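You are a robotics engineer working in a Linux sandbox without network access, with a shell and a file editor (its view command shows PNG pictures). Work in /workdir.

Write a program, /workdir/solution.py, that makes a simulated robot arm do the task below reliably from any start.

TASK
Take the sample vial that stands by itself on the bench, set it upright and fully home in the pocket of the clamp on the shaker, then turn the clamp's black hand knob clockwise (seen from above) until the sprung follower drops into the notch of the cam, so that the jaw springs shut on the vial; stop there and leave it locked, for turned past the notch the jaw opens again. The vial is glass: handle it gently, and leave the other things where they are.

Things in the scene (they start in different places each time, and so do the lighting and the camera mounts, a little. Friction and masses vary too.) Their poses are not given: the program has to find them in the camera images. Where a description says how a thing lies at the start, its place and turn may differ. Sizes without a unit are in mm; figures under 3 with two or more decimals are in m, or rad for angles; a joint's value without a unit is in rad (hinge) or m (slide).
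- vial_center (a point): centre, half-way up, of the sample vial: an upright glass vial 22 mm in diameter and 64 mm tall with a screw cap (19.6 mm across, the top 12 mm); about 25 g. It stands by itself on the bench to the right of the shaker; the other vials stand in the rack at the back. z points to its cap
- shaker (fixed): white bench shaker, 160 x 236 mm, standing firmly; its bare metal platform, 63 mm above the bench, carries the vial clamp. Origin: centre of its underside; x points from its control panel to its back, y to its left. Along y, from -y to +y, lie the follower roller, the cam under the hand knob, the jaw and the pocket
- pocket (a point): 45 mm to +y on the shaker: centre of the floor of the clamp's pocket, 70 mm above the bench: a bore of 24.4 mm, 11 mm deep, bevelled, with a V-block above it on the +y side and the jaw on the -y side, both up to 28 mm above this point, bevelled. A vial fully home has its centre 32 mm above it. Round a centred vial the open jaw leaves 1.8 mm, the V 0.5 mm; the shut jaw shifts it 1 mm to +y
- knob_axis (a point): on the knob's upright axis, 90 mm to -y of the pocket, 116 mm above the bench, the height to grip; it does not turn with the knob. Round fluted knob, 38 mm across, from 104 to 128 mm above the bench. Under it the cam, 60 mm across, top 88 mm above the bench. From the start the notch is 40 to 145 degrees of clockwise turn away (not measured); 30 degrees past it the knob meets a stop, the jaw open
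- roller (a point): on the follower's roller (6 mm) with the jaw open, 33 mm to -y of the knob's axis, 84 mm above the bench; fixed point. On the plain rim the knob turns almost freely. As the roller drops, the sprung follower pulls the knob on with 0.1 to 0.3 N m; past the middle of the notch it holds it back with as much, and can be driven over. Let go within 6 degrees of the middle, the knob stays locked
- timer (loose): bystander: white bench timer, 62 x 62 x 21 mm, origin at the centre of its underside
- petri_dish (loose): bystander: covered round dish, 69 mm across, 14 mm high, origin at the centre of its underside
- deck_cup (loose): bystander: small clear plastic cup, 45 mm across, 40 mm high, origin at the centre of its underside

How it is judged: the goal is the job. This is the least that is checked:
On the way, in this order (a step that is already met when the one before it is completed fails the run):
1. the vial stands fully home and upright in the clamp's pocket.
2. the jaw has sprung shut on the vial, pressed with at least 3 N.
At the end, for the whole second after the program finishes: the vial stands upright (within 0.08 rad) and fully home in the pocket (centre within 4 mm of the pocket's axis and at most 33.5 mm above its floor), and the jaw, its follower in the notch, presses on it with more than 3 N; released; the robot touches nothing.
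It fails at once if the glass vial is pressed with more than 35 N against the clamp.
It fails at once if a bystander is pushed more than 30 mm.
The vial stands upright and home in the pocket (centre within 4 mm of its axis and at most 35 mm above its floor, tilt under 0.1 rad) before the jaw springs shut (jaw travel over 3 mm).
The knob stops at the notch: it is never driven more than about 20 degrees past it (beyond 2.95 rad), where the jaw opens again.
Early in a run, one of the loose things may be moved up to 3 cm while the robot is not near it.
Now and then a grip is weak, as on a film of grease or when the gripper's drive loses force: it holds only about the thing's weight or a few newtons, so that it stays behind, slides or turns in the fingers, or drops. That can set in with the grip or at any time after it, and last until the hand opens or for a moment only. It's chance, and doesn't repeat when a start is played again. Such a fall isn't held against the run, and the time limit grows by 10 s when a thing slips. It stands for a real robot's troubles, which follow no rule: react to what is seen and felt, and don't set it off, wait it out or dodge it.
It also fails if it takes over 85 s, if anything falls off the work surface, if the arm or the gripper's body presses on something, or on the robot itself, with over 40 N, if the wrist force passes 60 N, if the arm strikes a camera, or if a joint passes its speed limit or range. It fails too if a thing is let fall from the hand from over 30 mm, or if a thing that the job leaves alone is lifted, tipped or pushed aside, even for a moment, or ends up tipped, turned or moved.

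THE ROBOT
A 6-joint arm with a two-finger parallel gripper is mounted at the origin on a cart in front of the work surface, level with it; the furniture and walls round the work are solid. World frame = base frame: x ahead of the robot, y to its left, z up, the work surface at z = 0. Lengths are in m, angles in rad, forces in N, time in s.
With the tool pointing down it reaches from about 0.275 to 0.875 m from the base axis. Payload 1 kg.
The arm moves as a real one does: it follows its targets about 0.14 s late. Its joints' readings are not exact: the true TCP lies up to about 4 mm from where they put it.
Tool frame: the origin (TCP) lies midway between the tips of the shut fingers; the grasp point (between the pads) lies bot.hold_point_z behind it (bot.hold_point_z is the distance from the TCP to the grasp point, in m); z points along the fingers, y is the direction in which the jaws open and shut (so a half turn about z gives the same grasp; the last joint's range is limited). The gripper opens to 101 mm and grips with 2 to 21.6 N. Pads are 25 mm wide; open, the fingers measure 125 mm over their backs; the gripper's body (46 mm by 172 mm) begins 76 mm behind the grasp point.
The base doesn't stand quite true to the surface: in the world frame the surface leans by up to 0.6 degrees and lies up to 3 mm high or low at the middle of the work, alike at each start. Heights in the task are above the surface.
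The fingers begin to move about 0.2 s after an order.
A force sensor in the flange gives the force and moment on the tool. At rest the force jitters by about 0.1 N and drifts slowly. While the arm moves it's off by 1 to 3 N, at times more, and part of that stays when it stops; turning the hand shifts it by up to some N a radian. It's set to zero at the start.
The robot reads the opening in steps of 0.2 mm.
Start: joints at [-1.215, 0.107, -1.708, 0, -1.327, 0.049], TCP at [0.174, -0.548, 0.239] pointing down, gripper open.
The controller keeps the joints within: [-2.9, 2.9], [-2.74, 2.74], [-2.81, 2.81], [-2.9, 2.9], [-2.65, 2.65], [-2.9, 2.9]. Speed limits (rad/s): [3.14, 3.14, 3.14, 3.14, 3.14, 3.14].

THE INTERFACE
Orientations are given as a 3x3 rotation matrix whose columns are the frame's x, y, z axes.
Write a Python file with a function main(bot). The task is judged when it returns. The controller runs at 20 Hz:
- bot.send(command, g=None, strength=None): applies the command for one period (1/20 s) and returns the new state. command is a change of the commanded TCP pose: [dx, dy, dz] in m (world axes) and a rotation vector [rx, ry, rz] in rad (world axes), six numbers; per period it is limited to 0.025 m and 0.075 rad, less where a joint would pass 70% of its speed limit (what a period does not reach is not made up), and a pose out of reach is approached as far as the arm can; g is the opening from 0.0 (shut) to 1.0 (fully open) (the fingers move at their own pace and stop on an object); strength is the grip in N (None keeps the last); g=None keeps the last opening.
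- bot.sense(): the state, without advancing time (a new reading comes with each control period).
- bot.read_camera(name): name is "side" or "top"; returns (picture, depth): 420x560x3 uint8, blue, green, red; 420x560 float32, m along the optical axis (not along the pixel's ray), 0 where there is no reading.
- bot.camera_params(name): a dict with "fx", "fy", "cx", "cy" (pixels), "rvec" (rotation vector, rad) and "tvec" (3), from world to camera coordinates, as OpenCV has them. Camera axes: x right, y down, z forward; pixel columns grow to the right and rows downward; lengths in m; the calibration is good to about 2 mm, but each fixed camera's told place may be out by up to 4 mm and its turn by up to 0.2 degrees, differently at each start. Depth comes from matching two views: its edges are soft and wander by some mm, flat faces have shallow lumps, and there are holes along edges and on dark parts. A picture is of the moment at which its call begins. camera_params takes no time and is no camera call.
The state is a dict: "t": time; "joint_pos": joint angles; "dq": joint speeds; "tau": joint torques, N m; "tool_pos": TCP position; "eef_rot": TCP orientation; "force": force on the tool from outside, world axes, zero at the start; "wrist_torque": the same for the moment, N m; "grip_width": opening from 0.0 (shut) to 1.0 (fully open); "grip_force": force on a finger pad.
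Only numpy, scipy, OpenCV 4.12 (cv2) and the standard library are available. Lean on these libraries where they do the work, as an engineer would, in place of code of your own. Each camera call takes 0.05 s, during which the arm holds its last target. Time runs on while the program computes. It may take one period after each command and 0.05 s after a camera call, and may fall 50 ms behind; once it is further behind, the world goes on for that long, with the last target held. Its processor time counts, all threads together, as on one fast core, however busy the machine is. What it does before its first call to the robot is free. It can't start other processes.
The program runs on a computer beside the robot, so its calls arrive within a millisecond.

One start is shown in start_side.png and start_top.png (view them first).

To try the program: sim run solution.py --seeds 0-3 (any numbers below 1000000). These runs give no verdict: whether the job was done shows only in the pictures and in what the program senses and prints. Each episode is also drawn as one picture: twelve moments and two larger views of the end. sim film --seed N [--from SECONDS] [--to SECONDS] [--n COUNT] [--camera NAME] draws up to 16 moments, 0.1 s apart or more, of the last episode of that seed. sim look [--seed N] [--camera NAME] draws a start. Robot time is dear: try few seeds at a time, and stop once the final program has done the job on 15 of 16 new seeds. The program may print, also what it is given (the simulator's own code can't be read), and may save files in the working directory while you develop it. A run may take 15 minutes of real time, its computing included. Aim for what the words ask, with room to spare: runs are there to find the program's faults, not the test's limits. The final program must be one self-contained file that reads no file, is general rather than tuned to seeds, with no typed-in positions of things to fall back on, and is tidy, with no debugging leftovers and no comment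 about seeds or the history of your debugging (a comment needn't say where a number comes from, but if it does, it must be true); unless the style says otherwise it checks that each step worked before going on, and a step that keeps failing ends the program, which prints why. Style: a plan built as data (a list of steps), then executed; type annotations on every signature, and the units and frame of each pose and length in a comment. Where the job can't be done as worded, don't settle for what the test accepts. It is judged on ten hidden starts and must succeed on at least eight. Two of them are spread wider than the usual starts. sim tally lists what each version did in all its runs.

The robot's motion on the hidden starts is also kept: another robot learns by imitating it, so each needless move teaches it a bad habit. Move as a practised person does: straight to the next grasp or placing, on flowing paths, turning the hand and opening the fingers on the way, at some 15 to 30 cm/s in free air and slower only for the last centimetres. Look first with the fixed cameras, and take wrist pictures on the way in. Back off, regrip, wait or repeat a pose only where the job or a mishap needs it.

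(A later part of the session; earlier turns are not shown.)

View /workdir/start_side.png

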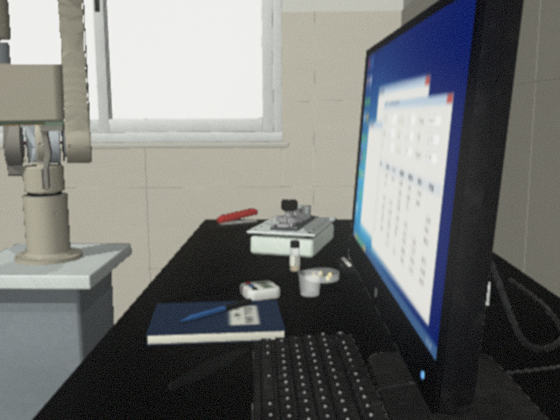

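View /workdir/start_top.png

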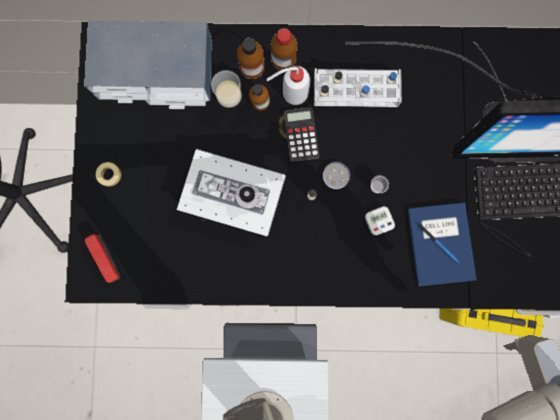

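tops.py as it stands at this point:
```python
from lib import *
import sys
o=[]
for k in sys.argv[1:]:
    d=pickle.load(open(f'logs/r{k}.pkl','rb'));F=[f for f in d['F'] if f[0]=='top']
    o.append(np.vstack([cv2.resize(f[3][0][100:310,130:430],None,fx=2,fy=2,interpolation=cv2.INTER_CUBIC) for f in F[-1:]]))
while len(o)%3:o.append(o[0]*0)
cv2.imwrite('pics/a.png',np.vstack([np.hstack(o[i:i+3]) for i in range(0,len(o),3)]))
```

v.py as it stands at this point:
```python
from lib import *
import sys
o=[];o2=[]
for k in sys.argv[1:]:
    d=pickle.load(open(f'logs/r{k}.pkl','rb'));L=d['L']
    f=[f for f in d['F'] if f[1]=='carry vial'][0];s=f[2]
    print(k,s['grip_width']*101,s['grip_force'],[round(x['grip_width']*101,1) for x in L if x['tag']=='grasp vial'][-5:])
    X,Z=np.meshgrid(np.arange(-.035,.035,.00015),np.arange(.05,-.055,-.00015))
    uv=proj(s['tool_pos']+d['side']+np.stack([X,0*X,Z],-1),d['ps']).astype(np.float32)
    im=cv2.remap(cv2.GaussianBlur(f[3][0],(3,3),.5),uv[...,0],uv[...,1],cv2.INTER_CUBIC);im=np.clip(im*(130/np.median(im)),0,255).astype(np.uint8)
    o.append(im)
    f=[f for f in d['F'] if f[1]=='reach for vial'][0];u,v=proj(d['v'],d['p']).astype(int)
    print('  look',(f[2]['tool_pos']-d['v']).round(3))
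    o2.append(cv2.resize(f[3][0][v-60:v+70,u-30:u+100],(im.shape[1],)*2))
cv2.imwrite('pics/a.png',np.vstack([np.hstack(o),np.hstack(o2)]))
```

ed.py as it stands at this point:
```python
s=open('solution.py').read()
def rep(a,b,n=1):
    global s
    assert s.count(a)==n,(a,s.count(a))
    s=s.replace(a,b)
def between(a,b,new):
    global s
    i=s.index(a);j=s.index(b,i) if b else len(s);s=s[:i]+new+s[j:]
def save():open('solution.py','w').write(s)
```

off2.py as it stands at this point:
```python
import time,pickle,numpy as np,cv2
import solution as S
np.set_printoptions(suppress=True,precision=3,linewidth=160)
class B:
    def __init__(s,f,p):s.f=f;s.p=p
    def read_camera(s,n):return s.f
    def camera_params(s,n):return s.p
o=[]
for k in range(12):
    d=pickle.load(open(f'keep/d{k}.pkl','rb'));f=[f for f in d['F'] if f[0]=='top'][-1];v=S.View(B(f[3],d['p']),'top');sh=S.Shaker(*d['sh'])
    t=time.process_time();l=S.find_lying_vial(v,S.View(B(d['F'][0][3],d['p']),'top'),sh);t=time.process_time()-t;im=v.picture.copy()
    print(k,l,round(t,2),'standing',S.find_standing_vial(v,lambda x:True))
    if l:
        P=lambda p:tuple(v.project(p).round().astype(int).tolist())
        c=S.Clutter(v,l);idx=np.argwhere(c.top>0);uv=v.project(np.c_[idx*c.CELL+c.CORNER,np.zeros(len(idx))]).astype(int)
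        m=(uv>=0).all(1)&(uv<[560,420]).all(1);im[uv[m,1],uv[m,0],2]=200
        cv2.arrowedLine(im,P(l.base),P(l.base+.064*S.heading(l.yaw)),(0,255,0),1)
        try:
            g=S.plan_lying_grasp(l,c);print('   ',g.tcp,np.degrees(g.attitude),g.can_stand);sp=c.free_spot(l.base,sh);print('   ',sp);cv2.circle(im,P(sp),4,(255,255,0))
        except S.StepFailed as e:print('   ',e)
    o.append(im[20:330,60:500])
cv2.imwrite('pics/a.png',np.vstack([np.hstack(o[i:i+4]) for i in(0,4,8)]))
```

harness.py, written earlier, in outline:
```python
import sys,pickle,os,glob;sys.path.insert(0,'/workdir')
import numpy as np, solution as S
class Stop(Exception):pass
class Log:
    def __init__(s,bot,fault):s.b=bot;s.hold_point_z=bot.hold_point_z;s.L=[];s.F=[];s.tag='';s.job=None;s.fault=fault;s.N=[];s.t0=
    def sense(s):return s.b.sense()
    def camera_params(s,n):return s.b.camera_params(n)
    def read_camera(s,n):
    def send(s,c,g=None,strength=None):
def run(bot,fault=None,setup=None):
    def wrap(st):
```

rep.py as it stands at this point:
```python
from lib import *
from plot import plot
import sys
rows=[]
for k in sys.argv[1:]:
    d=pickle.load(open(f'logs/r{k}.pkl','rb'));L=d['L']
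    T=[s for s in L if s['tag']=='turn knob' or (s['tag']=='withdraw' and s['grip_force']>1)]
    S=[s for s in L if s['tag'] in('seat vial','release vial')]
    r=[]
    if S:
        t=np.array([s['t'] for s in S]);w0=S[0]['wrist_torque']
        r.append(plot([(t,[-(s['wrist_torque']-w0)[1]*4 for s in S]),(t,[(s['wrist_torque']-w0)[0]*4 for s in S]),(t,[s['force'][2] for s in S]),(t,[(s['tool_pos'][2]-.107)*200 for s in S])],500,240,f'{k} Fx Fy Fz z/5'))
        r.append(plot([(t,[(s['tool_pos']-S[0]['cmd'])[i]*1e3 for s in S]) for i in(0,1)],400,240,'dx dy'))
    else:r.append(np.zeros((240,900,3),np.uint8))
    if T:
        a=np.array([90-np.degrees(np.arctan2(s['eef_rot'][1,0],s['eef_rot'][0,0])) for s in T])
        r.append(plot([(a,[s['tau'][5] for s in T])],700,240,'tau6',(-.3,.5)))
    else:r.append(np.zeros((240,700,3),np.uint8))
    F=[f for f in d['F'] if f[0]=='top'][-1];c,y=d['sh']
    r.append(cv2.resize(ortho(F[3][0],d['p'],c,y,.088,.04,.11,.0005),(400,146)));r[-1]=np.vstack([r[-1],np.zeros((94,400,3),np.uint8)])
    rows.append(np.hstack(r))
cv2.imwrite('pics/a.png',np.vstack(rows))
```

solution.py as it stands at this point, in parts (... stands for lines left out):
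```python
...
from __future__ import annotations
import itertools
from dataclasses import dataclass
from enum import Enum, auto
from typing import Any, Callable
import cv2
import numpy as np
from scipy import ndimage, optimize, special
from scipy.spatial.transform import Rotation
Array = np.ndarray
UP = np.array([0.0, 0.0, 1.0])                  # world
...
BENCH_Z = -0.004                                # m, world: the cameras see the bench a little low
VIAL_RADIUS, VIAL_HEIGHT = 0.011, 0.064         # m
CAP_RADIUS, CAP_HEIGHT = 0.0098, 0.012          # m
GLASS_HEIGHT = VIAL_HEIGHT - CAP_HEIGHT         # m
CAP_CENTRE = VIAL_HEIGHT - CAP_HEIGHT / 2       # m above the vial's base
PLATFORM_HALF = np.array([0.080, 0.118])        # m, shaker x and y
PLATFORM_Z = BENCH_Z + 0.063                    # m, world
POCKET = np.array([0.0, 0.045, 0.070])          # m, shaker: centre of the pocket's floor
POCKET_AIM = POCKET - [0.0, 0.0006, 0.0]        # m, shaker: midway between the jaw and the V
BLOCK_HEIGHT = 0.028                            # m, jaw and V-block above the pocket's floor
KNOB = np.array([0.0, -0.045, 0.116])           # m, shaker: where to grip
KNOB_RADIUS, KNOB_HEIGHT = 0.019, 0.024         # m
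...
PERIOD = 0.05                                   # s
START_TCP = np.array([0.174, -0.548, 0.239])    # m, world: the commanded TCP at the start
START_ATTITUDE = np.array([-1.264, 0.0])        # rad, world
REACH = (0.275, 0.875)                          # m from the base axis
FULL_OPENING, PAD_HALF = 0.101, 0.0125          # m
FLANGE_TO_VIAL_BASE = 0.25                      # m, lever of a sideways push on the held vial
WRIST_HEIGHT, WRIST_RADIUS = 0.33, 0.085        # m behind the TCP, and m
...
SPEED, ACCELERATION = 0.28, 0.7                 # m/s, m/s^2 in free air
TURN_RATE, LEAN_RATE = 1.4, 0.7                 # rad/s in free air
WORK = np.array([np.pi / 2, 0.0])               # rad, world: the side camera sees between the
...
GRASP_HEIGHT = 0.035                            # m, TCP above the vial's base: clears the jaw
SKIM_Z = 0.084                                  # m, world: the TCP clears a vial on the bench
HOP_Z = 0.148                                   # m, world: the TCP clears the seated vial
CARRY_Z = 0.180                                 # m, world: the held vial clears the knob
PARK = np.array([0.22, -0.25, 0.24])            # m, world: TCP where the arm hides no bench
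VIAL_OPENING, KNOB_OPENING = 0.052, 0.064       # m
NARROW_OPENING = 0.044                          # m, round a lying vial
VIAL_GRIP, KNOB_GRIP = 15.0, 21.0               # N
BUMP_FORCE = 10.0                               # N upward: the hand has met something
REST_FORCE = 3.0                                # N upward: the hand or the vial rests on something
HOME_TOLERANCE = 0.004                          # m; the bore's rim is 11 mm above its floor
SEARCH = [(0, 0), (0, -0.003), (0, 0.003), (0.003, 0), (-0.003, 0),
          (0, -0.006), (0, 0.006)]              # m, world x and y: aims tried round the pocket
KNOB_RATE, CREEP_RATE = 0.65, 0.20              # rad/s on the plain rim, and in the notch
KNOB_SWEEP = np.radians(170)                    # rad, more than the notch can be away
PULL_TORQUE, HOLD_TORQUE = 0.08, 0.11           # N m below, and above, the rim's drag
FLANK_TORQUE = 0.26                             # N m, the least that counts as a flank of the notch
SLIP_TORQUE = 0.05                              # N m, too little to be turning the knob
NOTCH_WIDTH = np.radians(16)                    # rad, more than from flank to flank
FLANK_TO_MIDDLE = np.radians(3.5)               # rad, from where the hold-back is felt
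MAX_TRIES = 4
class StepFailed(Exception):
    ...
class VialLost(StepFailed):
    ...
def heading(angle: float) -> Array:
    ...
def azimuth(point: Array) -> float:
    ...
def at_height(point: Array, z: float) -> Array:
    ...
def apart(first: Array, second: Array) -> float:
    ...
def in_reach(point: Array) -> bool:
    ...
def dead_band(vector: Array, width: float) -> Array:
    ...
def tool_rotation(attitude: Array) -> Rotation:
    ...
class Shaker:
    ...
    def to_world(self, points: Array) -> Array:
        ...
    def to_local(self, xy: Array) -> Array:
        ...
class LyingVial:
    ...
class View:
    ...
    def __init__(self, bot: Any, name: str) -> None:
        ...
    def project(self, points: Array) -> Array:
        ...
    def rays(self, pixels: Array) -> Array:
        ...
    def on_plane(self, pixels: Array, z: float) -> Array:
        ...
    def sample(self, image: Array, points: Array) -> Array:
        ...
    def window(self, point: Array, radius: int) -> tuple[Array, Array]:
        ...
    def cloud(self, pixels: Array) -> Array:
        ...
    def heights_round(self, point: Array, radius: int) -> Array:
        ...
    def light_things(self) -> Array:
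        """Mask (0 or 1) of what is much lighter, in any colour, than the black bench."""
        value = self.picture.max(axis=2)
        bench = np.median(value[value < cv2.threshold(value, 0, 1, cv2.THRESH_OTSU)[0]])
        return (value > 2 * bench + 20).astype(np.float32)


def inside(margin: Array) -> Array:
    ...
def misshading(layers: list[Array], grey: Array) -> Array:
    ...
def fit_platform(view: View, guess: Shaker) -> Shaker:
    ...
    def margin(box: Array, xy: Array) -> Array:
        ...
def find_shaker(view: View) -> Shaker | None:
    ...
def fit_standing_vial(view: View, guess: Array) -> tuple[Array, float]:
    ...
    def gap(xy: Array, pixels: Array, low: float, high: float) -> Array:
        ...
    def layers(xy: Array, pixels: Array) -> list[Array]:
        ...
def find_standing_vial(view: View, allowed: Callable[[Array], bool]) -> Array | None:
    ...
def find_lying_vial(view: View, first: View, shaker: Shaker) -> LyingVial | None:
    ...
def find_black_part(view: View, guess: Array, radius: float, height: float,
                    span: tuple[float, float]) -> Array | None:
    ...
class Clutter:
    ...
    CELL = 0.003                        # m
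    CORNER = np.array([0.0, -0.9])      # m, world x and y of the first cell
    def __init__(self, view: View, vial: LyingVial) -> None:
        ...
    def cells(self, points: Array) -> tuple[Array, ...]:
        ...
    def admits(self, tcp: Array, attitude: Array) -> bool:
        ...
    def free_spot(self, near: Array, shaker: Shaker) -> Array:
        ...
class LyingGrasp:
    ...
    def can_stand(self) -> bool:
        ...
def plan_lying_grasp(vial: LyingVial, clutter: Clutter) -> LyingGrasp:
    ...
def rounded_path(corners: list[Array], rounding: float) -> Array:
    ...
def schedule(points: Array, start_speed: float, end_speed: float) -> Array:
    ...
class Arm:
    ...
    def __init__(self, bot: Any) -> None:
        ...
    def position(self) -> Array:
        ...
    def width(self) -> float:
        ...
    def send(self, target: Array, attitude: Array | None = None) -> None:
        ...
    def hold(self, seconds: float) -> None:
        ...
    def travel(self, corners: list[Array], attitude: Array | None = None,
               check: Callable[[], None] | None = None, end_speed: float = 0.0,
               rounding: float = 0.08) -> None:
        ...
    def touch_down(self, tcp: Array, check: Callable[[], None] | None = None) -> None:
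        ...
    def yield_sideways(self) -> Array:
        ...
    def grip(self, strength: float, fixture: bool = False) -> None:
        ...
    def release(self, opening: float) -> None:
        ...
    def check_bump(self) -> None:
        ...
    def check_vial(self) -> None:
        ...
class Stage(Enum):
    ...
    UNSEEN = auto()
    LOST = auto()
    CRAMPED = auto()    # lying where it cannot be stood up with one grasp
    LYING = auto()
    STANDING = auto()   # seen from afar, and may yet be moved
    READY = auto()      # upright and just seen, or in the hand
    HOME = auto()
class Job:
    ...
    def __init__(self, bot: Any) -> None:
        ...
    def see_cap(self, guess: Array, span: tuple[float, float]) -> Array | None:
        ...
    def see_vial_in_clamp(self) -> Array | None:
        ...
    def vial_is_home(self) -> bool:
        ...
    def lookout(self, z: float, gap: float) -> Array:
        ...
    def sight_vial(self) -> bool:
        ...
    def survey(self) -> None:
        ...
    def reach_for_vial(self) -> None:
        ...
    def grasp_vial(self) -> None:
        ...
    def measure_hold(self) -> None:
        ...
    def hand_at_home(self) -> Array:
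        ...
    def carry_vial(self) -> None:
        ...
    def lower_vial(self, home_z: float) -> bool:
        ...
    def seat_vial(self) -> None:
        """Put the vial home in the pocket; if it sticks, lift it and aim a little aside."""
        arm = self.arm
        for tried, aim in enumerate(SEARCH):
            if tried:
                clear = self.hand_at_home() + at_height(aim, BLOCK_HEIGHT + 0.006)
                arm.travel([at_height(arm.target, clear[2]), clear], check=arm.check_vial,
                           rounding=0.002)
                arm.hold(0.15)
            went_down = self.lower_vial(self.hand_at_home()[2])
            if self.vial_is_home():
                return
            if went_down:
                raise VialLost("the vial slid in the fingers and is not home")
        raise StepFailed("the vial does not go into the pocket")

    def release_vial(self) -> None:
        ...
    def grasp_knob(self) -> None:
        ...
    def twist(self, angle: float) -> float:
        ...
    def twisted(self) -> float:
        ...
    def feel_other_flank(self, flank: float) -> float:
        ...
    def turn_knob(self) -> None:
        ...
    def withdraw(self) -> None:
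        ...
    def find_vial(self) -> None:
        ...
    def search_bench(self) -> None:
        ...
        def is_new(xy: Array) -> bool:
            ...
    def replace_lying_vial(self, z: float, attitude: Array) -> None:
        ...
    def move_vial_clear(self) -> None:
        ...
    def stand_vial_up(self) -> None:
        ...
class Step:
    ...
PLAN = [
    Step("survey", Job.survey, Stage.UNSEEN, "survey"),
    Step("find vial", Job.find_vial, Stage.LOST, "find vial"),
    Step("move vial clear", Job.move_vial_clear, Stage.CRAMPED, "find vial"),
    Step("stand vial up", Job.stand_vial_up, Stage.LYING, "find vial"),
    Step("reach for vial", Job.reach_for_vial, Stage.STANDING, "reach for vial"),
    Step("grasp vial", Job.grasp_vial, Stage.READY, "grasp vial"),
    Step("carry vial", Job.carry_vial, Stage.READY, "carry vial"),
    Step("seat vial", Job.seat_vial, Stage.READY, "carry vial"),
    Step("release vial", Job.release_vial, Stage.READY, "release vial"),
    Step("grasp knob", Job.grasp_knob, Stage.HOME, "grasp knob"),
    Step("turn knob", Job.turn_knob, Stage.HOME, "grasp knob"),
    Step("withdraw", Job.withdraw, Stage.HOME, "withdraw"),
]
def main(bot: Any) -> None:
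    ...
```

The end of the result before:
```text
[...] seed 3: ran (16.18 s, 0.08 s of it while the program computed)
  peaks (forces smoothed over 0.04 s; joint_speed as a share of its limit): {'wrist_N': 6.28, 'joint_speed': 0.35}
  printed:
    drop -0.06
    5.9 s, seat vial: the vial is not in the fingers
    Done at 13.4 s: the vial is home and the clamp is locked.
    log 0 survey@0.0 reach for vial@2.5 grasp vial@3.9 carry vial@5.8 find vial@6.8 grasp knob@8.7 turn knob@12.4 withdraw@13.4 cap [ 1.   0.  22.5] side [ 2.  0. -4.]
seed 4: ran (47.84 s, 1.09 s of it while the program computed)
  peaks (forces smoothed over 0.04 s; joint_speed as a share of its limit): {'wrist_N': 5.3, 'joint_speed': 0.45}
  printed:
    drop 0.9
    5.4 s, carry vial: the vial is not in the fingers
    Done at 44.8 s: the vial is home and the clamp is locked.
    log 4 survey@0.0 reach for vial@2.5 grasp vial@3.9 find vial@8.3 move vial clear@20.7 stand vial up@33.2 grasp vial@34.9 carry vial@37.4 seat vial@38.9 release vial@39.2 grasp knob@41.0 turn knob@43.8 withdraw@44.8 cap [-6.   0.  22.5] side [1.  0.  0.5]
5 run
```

```bash
cd /workdir; python3 tops.py 2 3 4; sim film --seed 4 --from 8 --to 35 --n 16 --camera side; ls -t pics | head -8; python3 - <<'E'
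import pickle,numpy as np
np.set_printoptions(suppress=True,precision=2)
for k in (3,4):
    L=pickle.load(open(f'/workdir/logs/r{k}.pkl','rb'))['L'];q=np.array([s['joint_pos'] for s in L]);print(q.min(0),q.max(0),abs(np.array([s['dq'] for s in L])).max(0),(L[-30]['tool_pos']-L[-30]['cmd'])*1e3)
    print([((s['tool_pos']-s['cmd'])*1e3).round(1).tolist() for s in L if s['tag']=='grasp vial'][-1])
E
```

View /workdir/pics/a.png

```text
picture: /workdir/pics/part_1_4.png
part_1_4.png
a.png
film_41_4.png
film_41_3.png
film_41_2.png
film_41_1.png
film_41_0.png
film_36_7.png
[-1.22 -0.61 -2.35 -0.73 -1.65 -2.54] [ 0.47  0.4  -1.68  0.59 -0.89  1.11] [1.21 0.97 0.5  0.78 0.58 1.9 ] [  1.53   6.25 -19.12]
[0.3, -0.2, 0.1]
[-1.21 -0.57 -2.29 -0.69 -1.59 -2.38] [ 0.47  0.62 -1.61  0.68 -0.87  0.05] [1.03 0.91 0.7  0.72 0.51 1.42] [ -1.08   1.87 -16.13]
[0.4, -0.1, 0.2]
```

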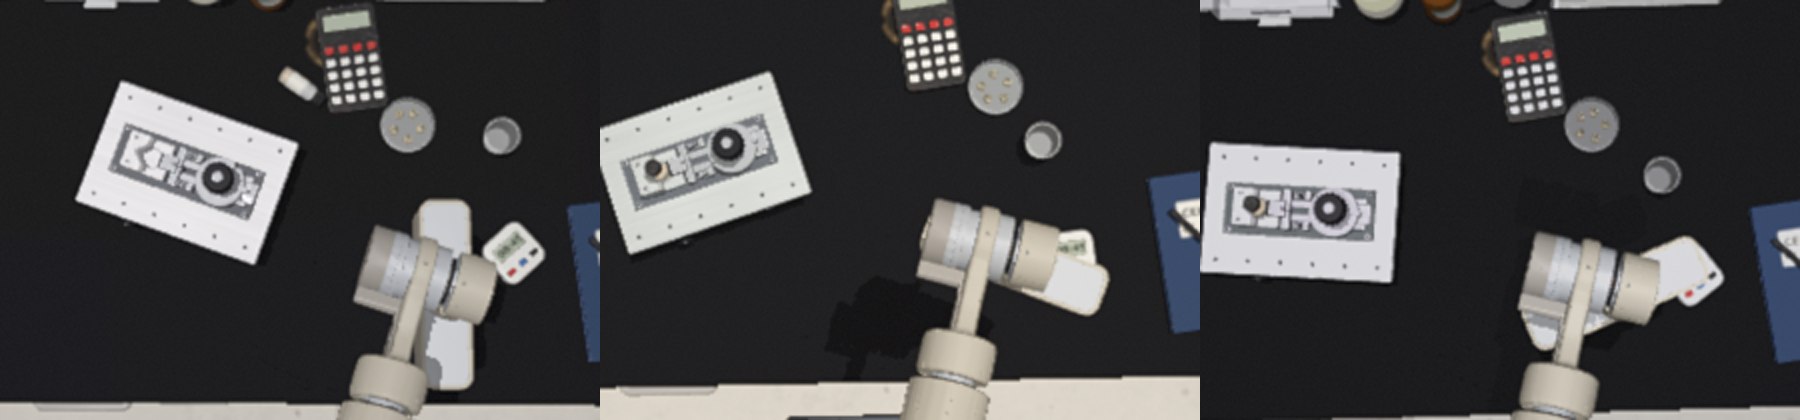

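View /workdir/pics/part_1_4.png

```bash
cd /workdir; cp logs/r2.pkl keep/d12.pkl; cat > v.py <<'E'
import pickle,numpy as np,solution as S
np.set_printoptions(suppress=True,precision=3,linewidth=160)
class B:
    def __init__(s,f,p):s.f=f;s.p=p
    def read_camera(s,n):return s.f
    def camera_params(s,n):return s.p
d=pickle.load(open('keep/d12.pkl','rb'));f=[f for f in d['F'] if f[0]=='top'][-2];v=S.View(B(f[3],d['p']),'top');sh=S.Shaker(*d['sh'])
l=S.find_lying_vial(v,S.View(B(d['F'][0][3],d['p']),'top'),sh);print(l);c=S.Clutter(v,l)
for al in(.032,.018,.008):
  for lean in (0,-.52):
    tcp=S.at_height(l.base+al*S.heading(l.yaw),-.003);P=tcp+S.tool_rotation([l.yaw,lean]).apply(c.hand);T=c.top[c.cells(P)];m=P[:,2]<=T
    print(al,lean,m.sum(),np.c_[c.hand[m],P[m],T[m]][:3])
E
python3 v.py
```

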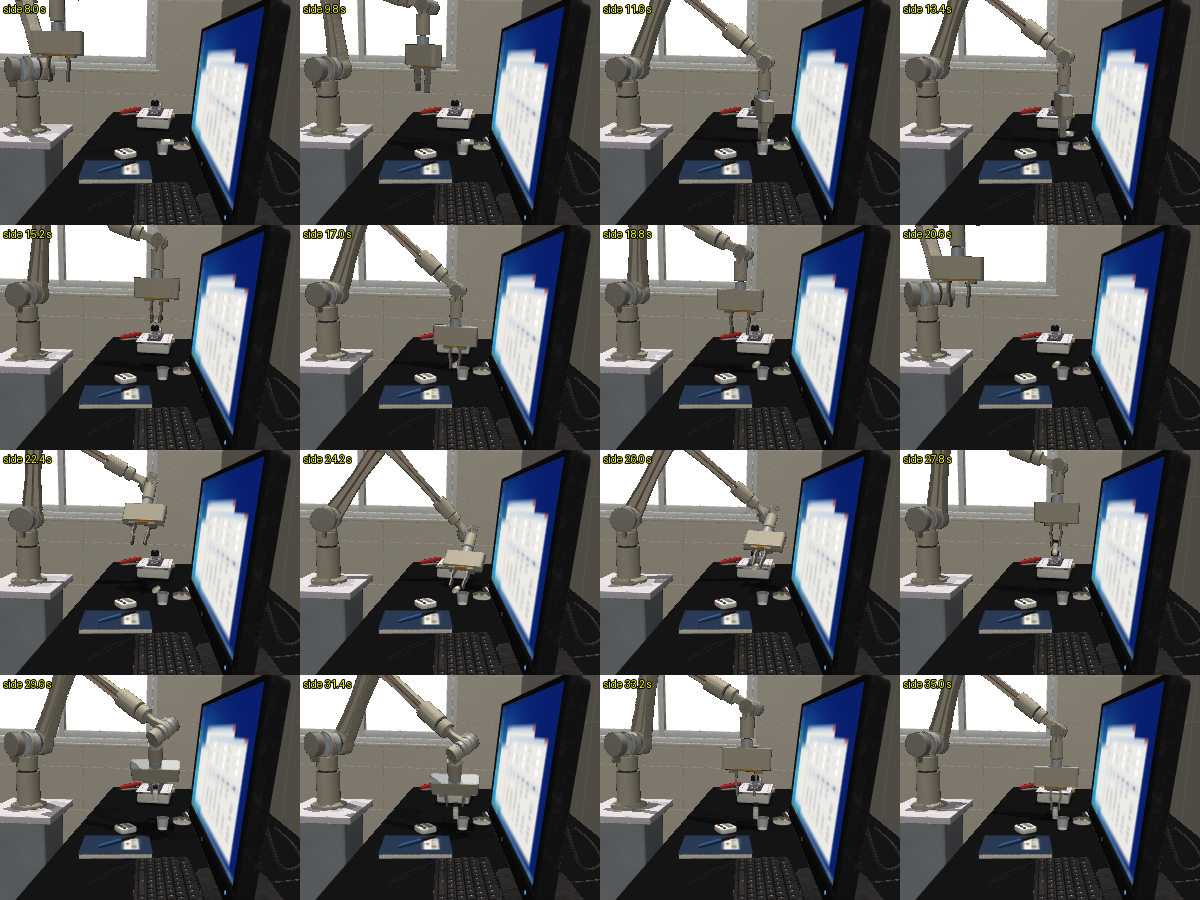

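```text
LyingVial(base=array([0.718, 0.006, 0.007]), yaw=np.float64(4.084070449666731))
0.032 0 90 [[-0.013 -0.034 -0.04   0.734 -0.03   0.037  0.042]
 [-0.013 -0.034 -0.032  0.734 -0.03   0.029  0.042]
 [-0.013 -0.034 -0.024  0.734 -0.03   0.021  0.042]]
0.032 -0.52 76 [[-0.013 -0.034 -0.024  0.74  -0.021  0.012  0.042]
 [-0.013 -0.034 -0.016  0.737 -0.024  0.005  0.042]
 [-0.013 -0.034 -0.008  0.735 -0.028 -0.002  0.042]]
0.018 0 60 [[-0.006 -0.034 -0.04   0.738 -0.023  0.037  0.042]
 [-0.006 -0.034 -0.032  0.738 -0.023  0.029  0.042]
 [-0.006 -0.034 -0.024  0.738 -0.023  0.021  0.042]]
0.018 -0.52 61 [[-0.009 -0.034  0.     0.739 -0.022 -0.008  0.042]
 [-0.003 -0.034 -0.008  0.739 -0.023  0.002  0.042]
 [-0.003 -0.034  0.     0.736 -0.026 -0.005  0.042]]
0.008 0 24 [[ 0.003 -0.034 -0.04   0.739 -0.023  0.037  0.042]
 [ 0.003 -0.034 -0.032  0.739 -0.023  0.029  0.042]
 [ 0.003 -0.034 -0.024  0.739 -0.023  0.021  0.042]]
0.008 -0.52 79 [[ 0.003 -0.034  0.     0.739 -0.022 -0.001  0.042]
 [ 0.006 -0.034 -0.008  0.74  -0.021  0.007  0.042]
 [ 0.006 -0.034  0.     0.737 -0.025  0.     0.042]]
```

```bash
cd /workdir; python3 - <<'E'
from ed import *
rep('''        """Mask (0 or 1) of what is much lighter, in any colour, than the black bench."""
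        value = self.picture.max(axis=2)
        bench = np.median(value[value < cv2.threshold(value, 0, 1, cv2.THRESH_OTSU)[0]])
        return (value > 2 * bench + 20).astype(np.float32)
''','''        """Mask (0 or 1) of what is much lighter than the black bench and its stains."""
        bench = np.median(self.grey[self.grey < cv2.threshold(self.grey, 0, 1, cv2.THRESH_OTSU)[0]])
        return (self.grey > 2.2 * bench + 25).astype(np.float32)
''')
rep('''        raise StepFailed("the vial does not go into the pocket")
''','''        arm.travel([at_height(arm.target, CARRY_Z), at_height(self.vial, CARRY_Z)], check=arm.check_vial)
        arm.touch_down(self.vial + GRASP_HEIGHT * UP, arm.check_vial)
        raise VialLost("the vial does not go into the pocket, and is put back for a new grip")
''')
save()
E
python3 v.py | grep -E "^0"; python3 off2.py | cut -c1-110
cat > mk.sh <<'X'
mk(){ cat > f_$1.py <<E
import sys;sys.path.insert(0,'/workdir')
import harness,numpy as np,solution as S
st={}
def fault(b,c,g,s):
    a=b.job.arm;t=a.state['t']-b.t0
$2
    return c,g,s
def setup(b,job):
    st[b.tag]=st.get(b.tag,0)+1
    ${3:-pass}
def main(bot):harness.run(bot,fault,setup)
E
}
X
. ./mk.sh
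mk kweak "    if b.tag in('grasp knob','turn knob') and st['grasp knob']==1:s=2"
mk klate "    if b.tag=='turn knob' and st['turn knob']==1 and np.degrees(b.job.twisted())>54:s=2"
mk kmom "    if b.tag=='turn knob' and st['turn knob']==1 and 25<np.degrees(b.job.twisted())<34:s=2"
mk stay "    if st.get('grasp vial')==1 and (b.tag=='carry vial' and t<.25 or b.tag=='grasp vial' and a.width<.026):g=.25"
mk yp "    pass" "if b.tag=='carry vial':S.POCKET_AIM[:2]+=[0,.005]"
mk ym "    pass" "if b.tag=='carry vial':S.POCKET_AIM[:2]+=[0,-.005]"
mk xp "    pass" "if b.tag=='carry vial':S.POCKET_AIM[:2]+=[.004,0]"
rm logs/r*; for p in kweak:8 klate:0 kmom:9 stay:10 yp:11 ym:12 xp:13; do echo == $p; sim run f_${p%:*}.py --seeds ${p#*:} | grep -vE "drawn|printed|1 run"; done; python3 rep.py 0 1 2 3 4 5 6
```

View /workdir/pics/a.png

```text
0.032 0 66 [[-0.006 -0.034 -0.04   0.73  -0.037  0.037  0.042]
0.032 -0.52 30 [[-0.006 -0.034  0.     0.73  -0.037 -0.006  0.042]
0.018 0 18 [[ 0.009 -0.034 -0.04   0.729 -0.038  0.037  0.042]
0.018 -0.52 36 [[ 0.009 -0.034  0.     0.73  -0.037  0.002  0.042]
0.008 0 0 []
0.008 -0.52 66 [[-0.027 -0.086 -0.133  0.835  0.02   0.099  0.111]
0 LyingVial(base=array([0.598, 0.035, 0.007]), yaw=np.float64(0.7330382858376184)) 0.41 standing None
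    [ 0.604  0.041 -0.003] [42.  0.] False
    [ 0.57  -0.04  -0.004]
1 LyingVial(base=array([ 0.531, -0.127,  0.007]), yaw=np.float64(2.5132741228718345)) 0.4 standing None
    [ 0.505 -0.108 -0.003] [-36.  -0.] False
    there is no room on the bench to stand the vial up
2 LyingVial(base=array([ 0.564, -0.065,  0.007]), yaw=np.float64(0.7330382858376184)) 0.36 standing None
    the vial lies where the fingers cannot get round it
3 LyingVial(base=array([ 0.487, -0.054,  0.007]), yaw=np.float64(2.6179938779914944)) 0.43 standing None
    [ 0.459 -0.038 -0.003] [-30.  -0.] False
    [ 0.56  -0.11  -0.004]
4 LyingVial(base=array([ 0.449, -0.036,  0.007]), yaw=np.float64(2.6179938779914944)) 0.35 standing None
    [ 0.421 -0.02  -0.003] [-30.  -0.] False
    [ 0.55  -0.07  -0.004]
5 LyingVial(base=array([0.517, 0.029, 0.007]), yaw=np.float64(1.5707963267948966)) 0.35 standing None
    [ 0.517  0.061 -0.003] [90.  0.] False
    [ 0.53  -0.03  -0.004]
6 LyingVial(base=array([ 0.356, -0.426,  0.007]), yaw=np.float64(1.0471975511965976)) 0.42 standing None
    the vial lies where the fingers cannot get round it
7 LyingVial(base=array([0.355, 0.089, 0.007]), yaw=np.float64(2.9321531433504737)) 0.47 standing [ 0.535  0.67
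    [ 0.324  0.095 -0.003] [-12.  -0.] False
    [ 0.54  -0.06  -0.004]
8 LyingVial(base=array([ 0.372, -0.382,  0.007]), yaw=np.float64(4.1887902047863905)) 0.32 standing None
    the vial lies where the fingers cannot get round it
9 LyingVial(base=array([ 0.366, -0.42 ,  0.007]), yaw=np.float64(1.0471975511965976)) 0.51 standing None
    the vial lies where the fingers cannot get round it
10 LyingVial(base=array([0.737, 0.111, 0.007]), yaw=np.float64(5.131268000863329)) 0.48 standing None
    [ 0.75   0.082 -0.003] [-66.   0.] False
    [ 0.6   -0.06  -0.004]
11 LyingVial(base=array([0.437, 0.331, 0.007]), yaw=np.float64(5.131268000863329)) 0.41 standing None
    [ 0.45   0.302 -0.003] [-66.   0.] False
    [ 0.56  -0.05  -0.004]
== kweak:8
seed 8: ran (23.42 s, 0.07 s of it while the program computed)
  peaks (forces smoothed over 0.04 s; joint_speed as a share of its limit): {'wrist_N': 7.93, 'joint_speed': 0.44}
    14.5 s, turn knob: the knob slips in the fingers
    Done at 20.6 s: the vial is home and the clamp is locked.
    log 0 survey@0.0 reach for vial@2.5 grasp vial@3.8 carry vial@6.0 seat vial@7.8 release vial@8.1 grasp knob@9.8 grasp knob@17.7 turn knob@19.6 withdraw@20.6 cap [ 0.  0. 22.] side [ 2.  0. -2.]
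== klate:0
seed 0: ran (19.97 s, 0.07 s of it while the program computed)
  peaks (forces smoothed over 0.04 s; joint_speed as a share of its limit): {'wrist_N': 10.08, 'joint_speed': 0.42}
    12.9 s, turn knob: the knob slips in the fingers
    Done at 17.2 s: the vial is home and the clamp is locked.
    log 1 survey@0.0 reach for vial@2.5 grasp vial@3.8 carry vial@6.3 seat vial@7.8 release vial@8.1 grasp knob@9.8 grasp knob@14.8 turn knob@16.2 withdraw@17.2 cap [ 5.  0. 22.] side [-4.  0.  0.]
== kmom:9
seed 9: ran (19.53 s, 0.08 s of it while the program computed)
  peaks (forces smoothed over 0.04 s; joint_speed as a share of its limit): {'wrist_N': 4.49, 'joint_speed': 0.34}
    4.4 s, carry vial: the vial is not in the fingers
    Done at 16.8 s: the vial is home and the clamp is locked.
    log 2 survey@0.0 reach for vial@2.5 grasp vial@3.9 find vial@5.5 grasp vial@7.3 carry vial@9.2 seat vial@10.8 release vial@11.2 grasp knob@12.9 turn knob@15.8 withdraw@16.8 cap [ 5.5  0.  22. ] side [-10.    0.    1.5]
== stay:10
seed 10: ran (20.81 s, 0.11 s of it while the program computed)
  peaks (forces smoothed over 0.04 s; joint_speed as a share of its limit): {'wrist_N': 4.0, 'joint_speed': 0.35}
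    4.5 s, carry vial: the vial is not in the fingers
    Done at 17.9 s: the vial is home and the clamp is locked.
    log 3 survey@0.0 reach for vial@2.6 grasp vial@3.8 find vial@5.4 grasp vial@7.0 carry vial@9.7 seat vial@11.4 release vial@11.7 grasp knob@13.5 turn knob@16.9 withdraw@17.9 cap [ 1.5  0.  21.5] side [-2.   0.   3.5]
== yp:11
seed 11: ran (18.27 s, 0.07 s of it while the program computed)
  peaks (forces smoothed over 0.04 s; joint_speed as a share of its limit): {'wrist_N': 3.95, 'joint_speed': 0.34}
    Done at 15.5 s: the vial is home and the clamp is locked.
    log 4 survey@0.0 reach for vial@2.5 grasp vial@3.8 carry vial@6.5 seat vial@8.0 release vial@8.3 grasp knob@10.1 turn knob@14.5 withdraw@15.5 cap [-4.5  0.  20.5] side [3.5 0.  3.5]
== ym:12
seed 12: ran (17.8 s, 0.2 s of it while the program computed)
  peaks (forces smoothed over 0.04 s; joint_speed as a share of its limit): {'wrist_N': 3.67, 'joint_speed': 0.34}
    Done at 14.8 s: the vial is home and the clamp is locked.
    log 5 survey@0.0 reach for vial@2.6 grasp vial@4.0 carry vial@6.3 seat vial@7.8 release vial@8.2 grasp knob@9.9 turn knob@13.8 withdraw@14.8 cap [-0.5  0.  23. ] side [-7.   0.  -1.5]
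== xp:13
seed 13: ran (19.57 s, 0.17 s of it while the program computed)
  peaks (forces smoothed over 0.04 s; joint_speed as a share of its limit): {'wrist_N': 4.95, 'joint_speed': 0.35}
    2.6 s, reach for vial: the vial is not to be seen where it stood
    9.1 s, seat vial: the vial slid in the fingers and is not home
    Done at 16.6 s: the vial is home and the clamp is locked.
    log 6 survey@0.0 find vial@3.3 grasp vial@4.8 carry vial@7.5 find vial@10.5 grasp knob@12.4 turn knob@15.6 withdraw@16.6 cap [ 3.   0.  21.5] side [-3.   0.   2.5]
```

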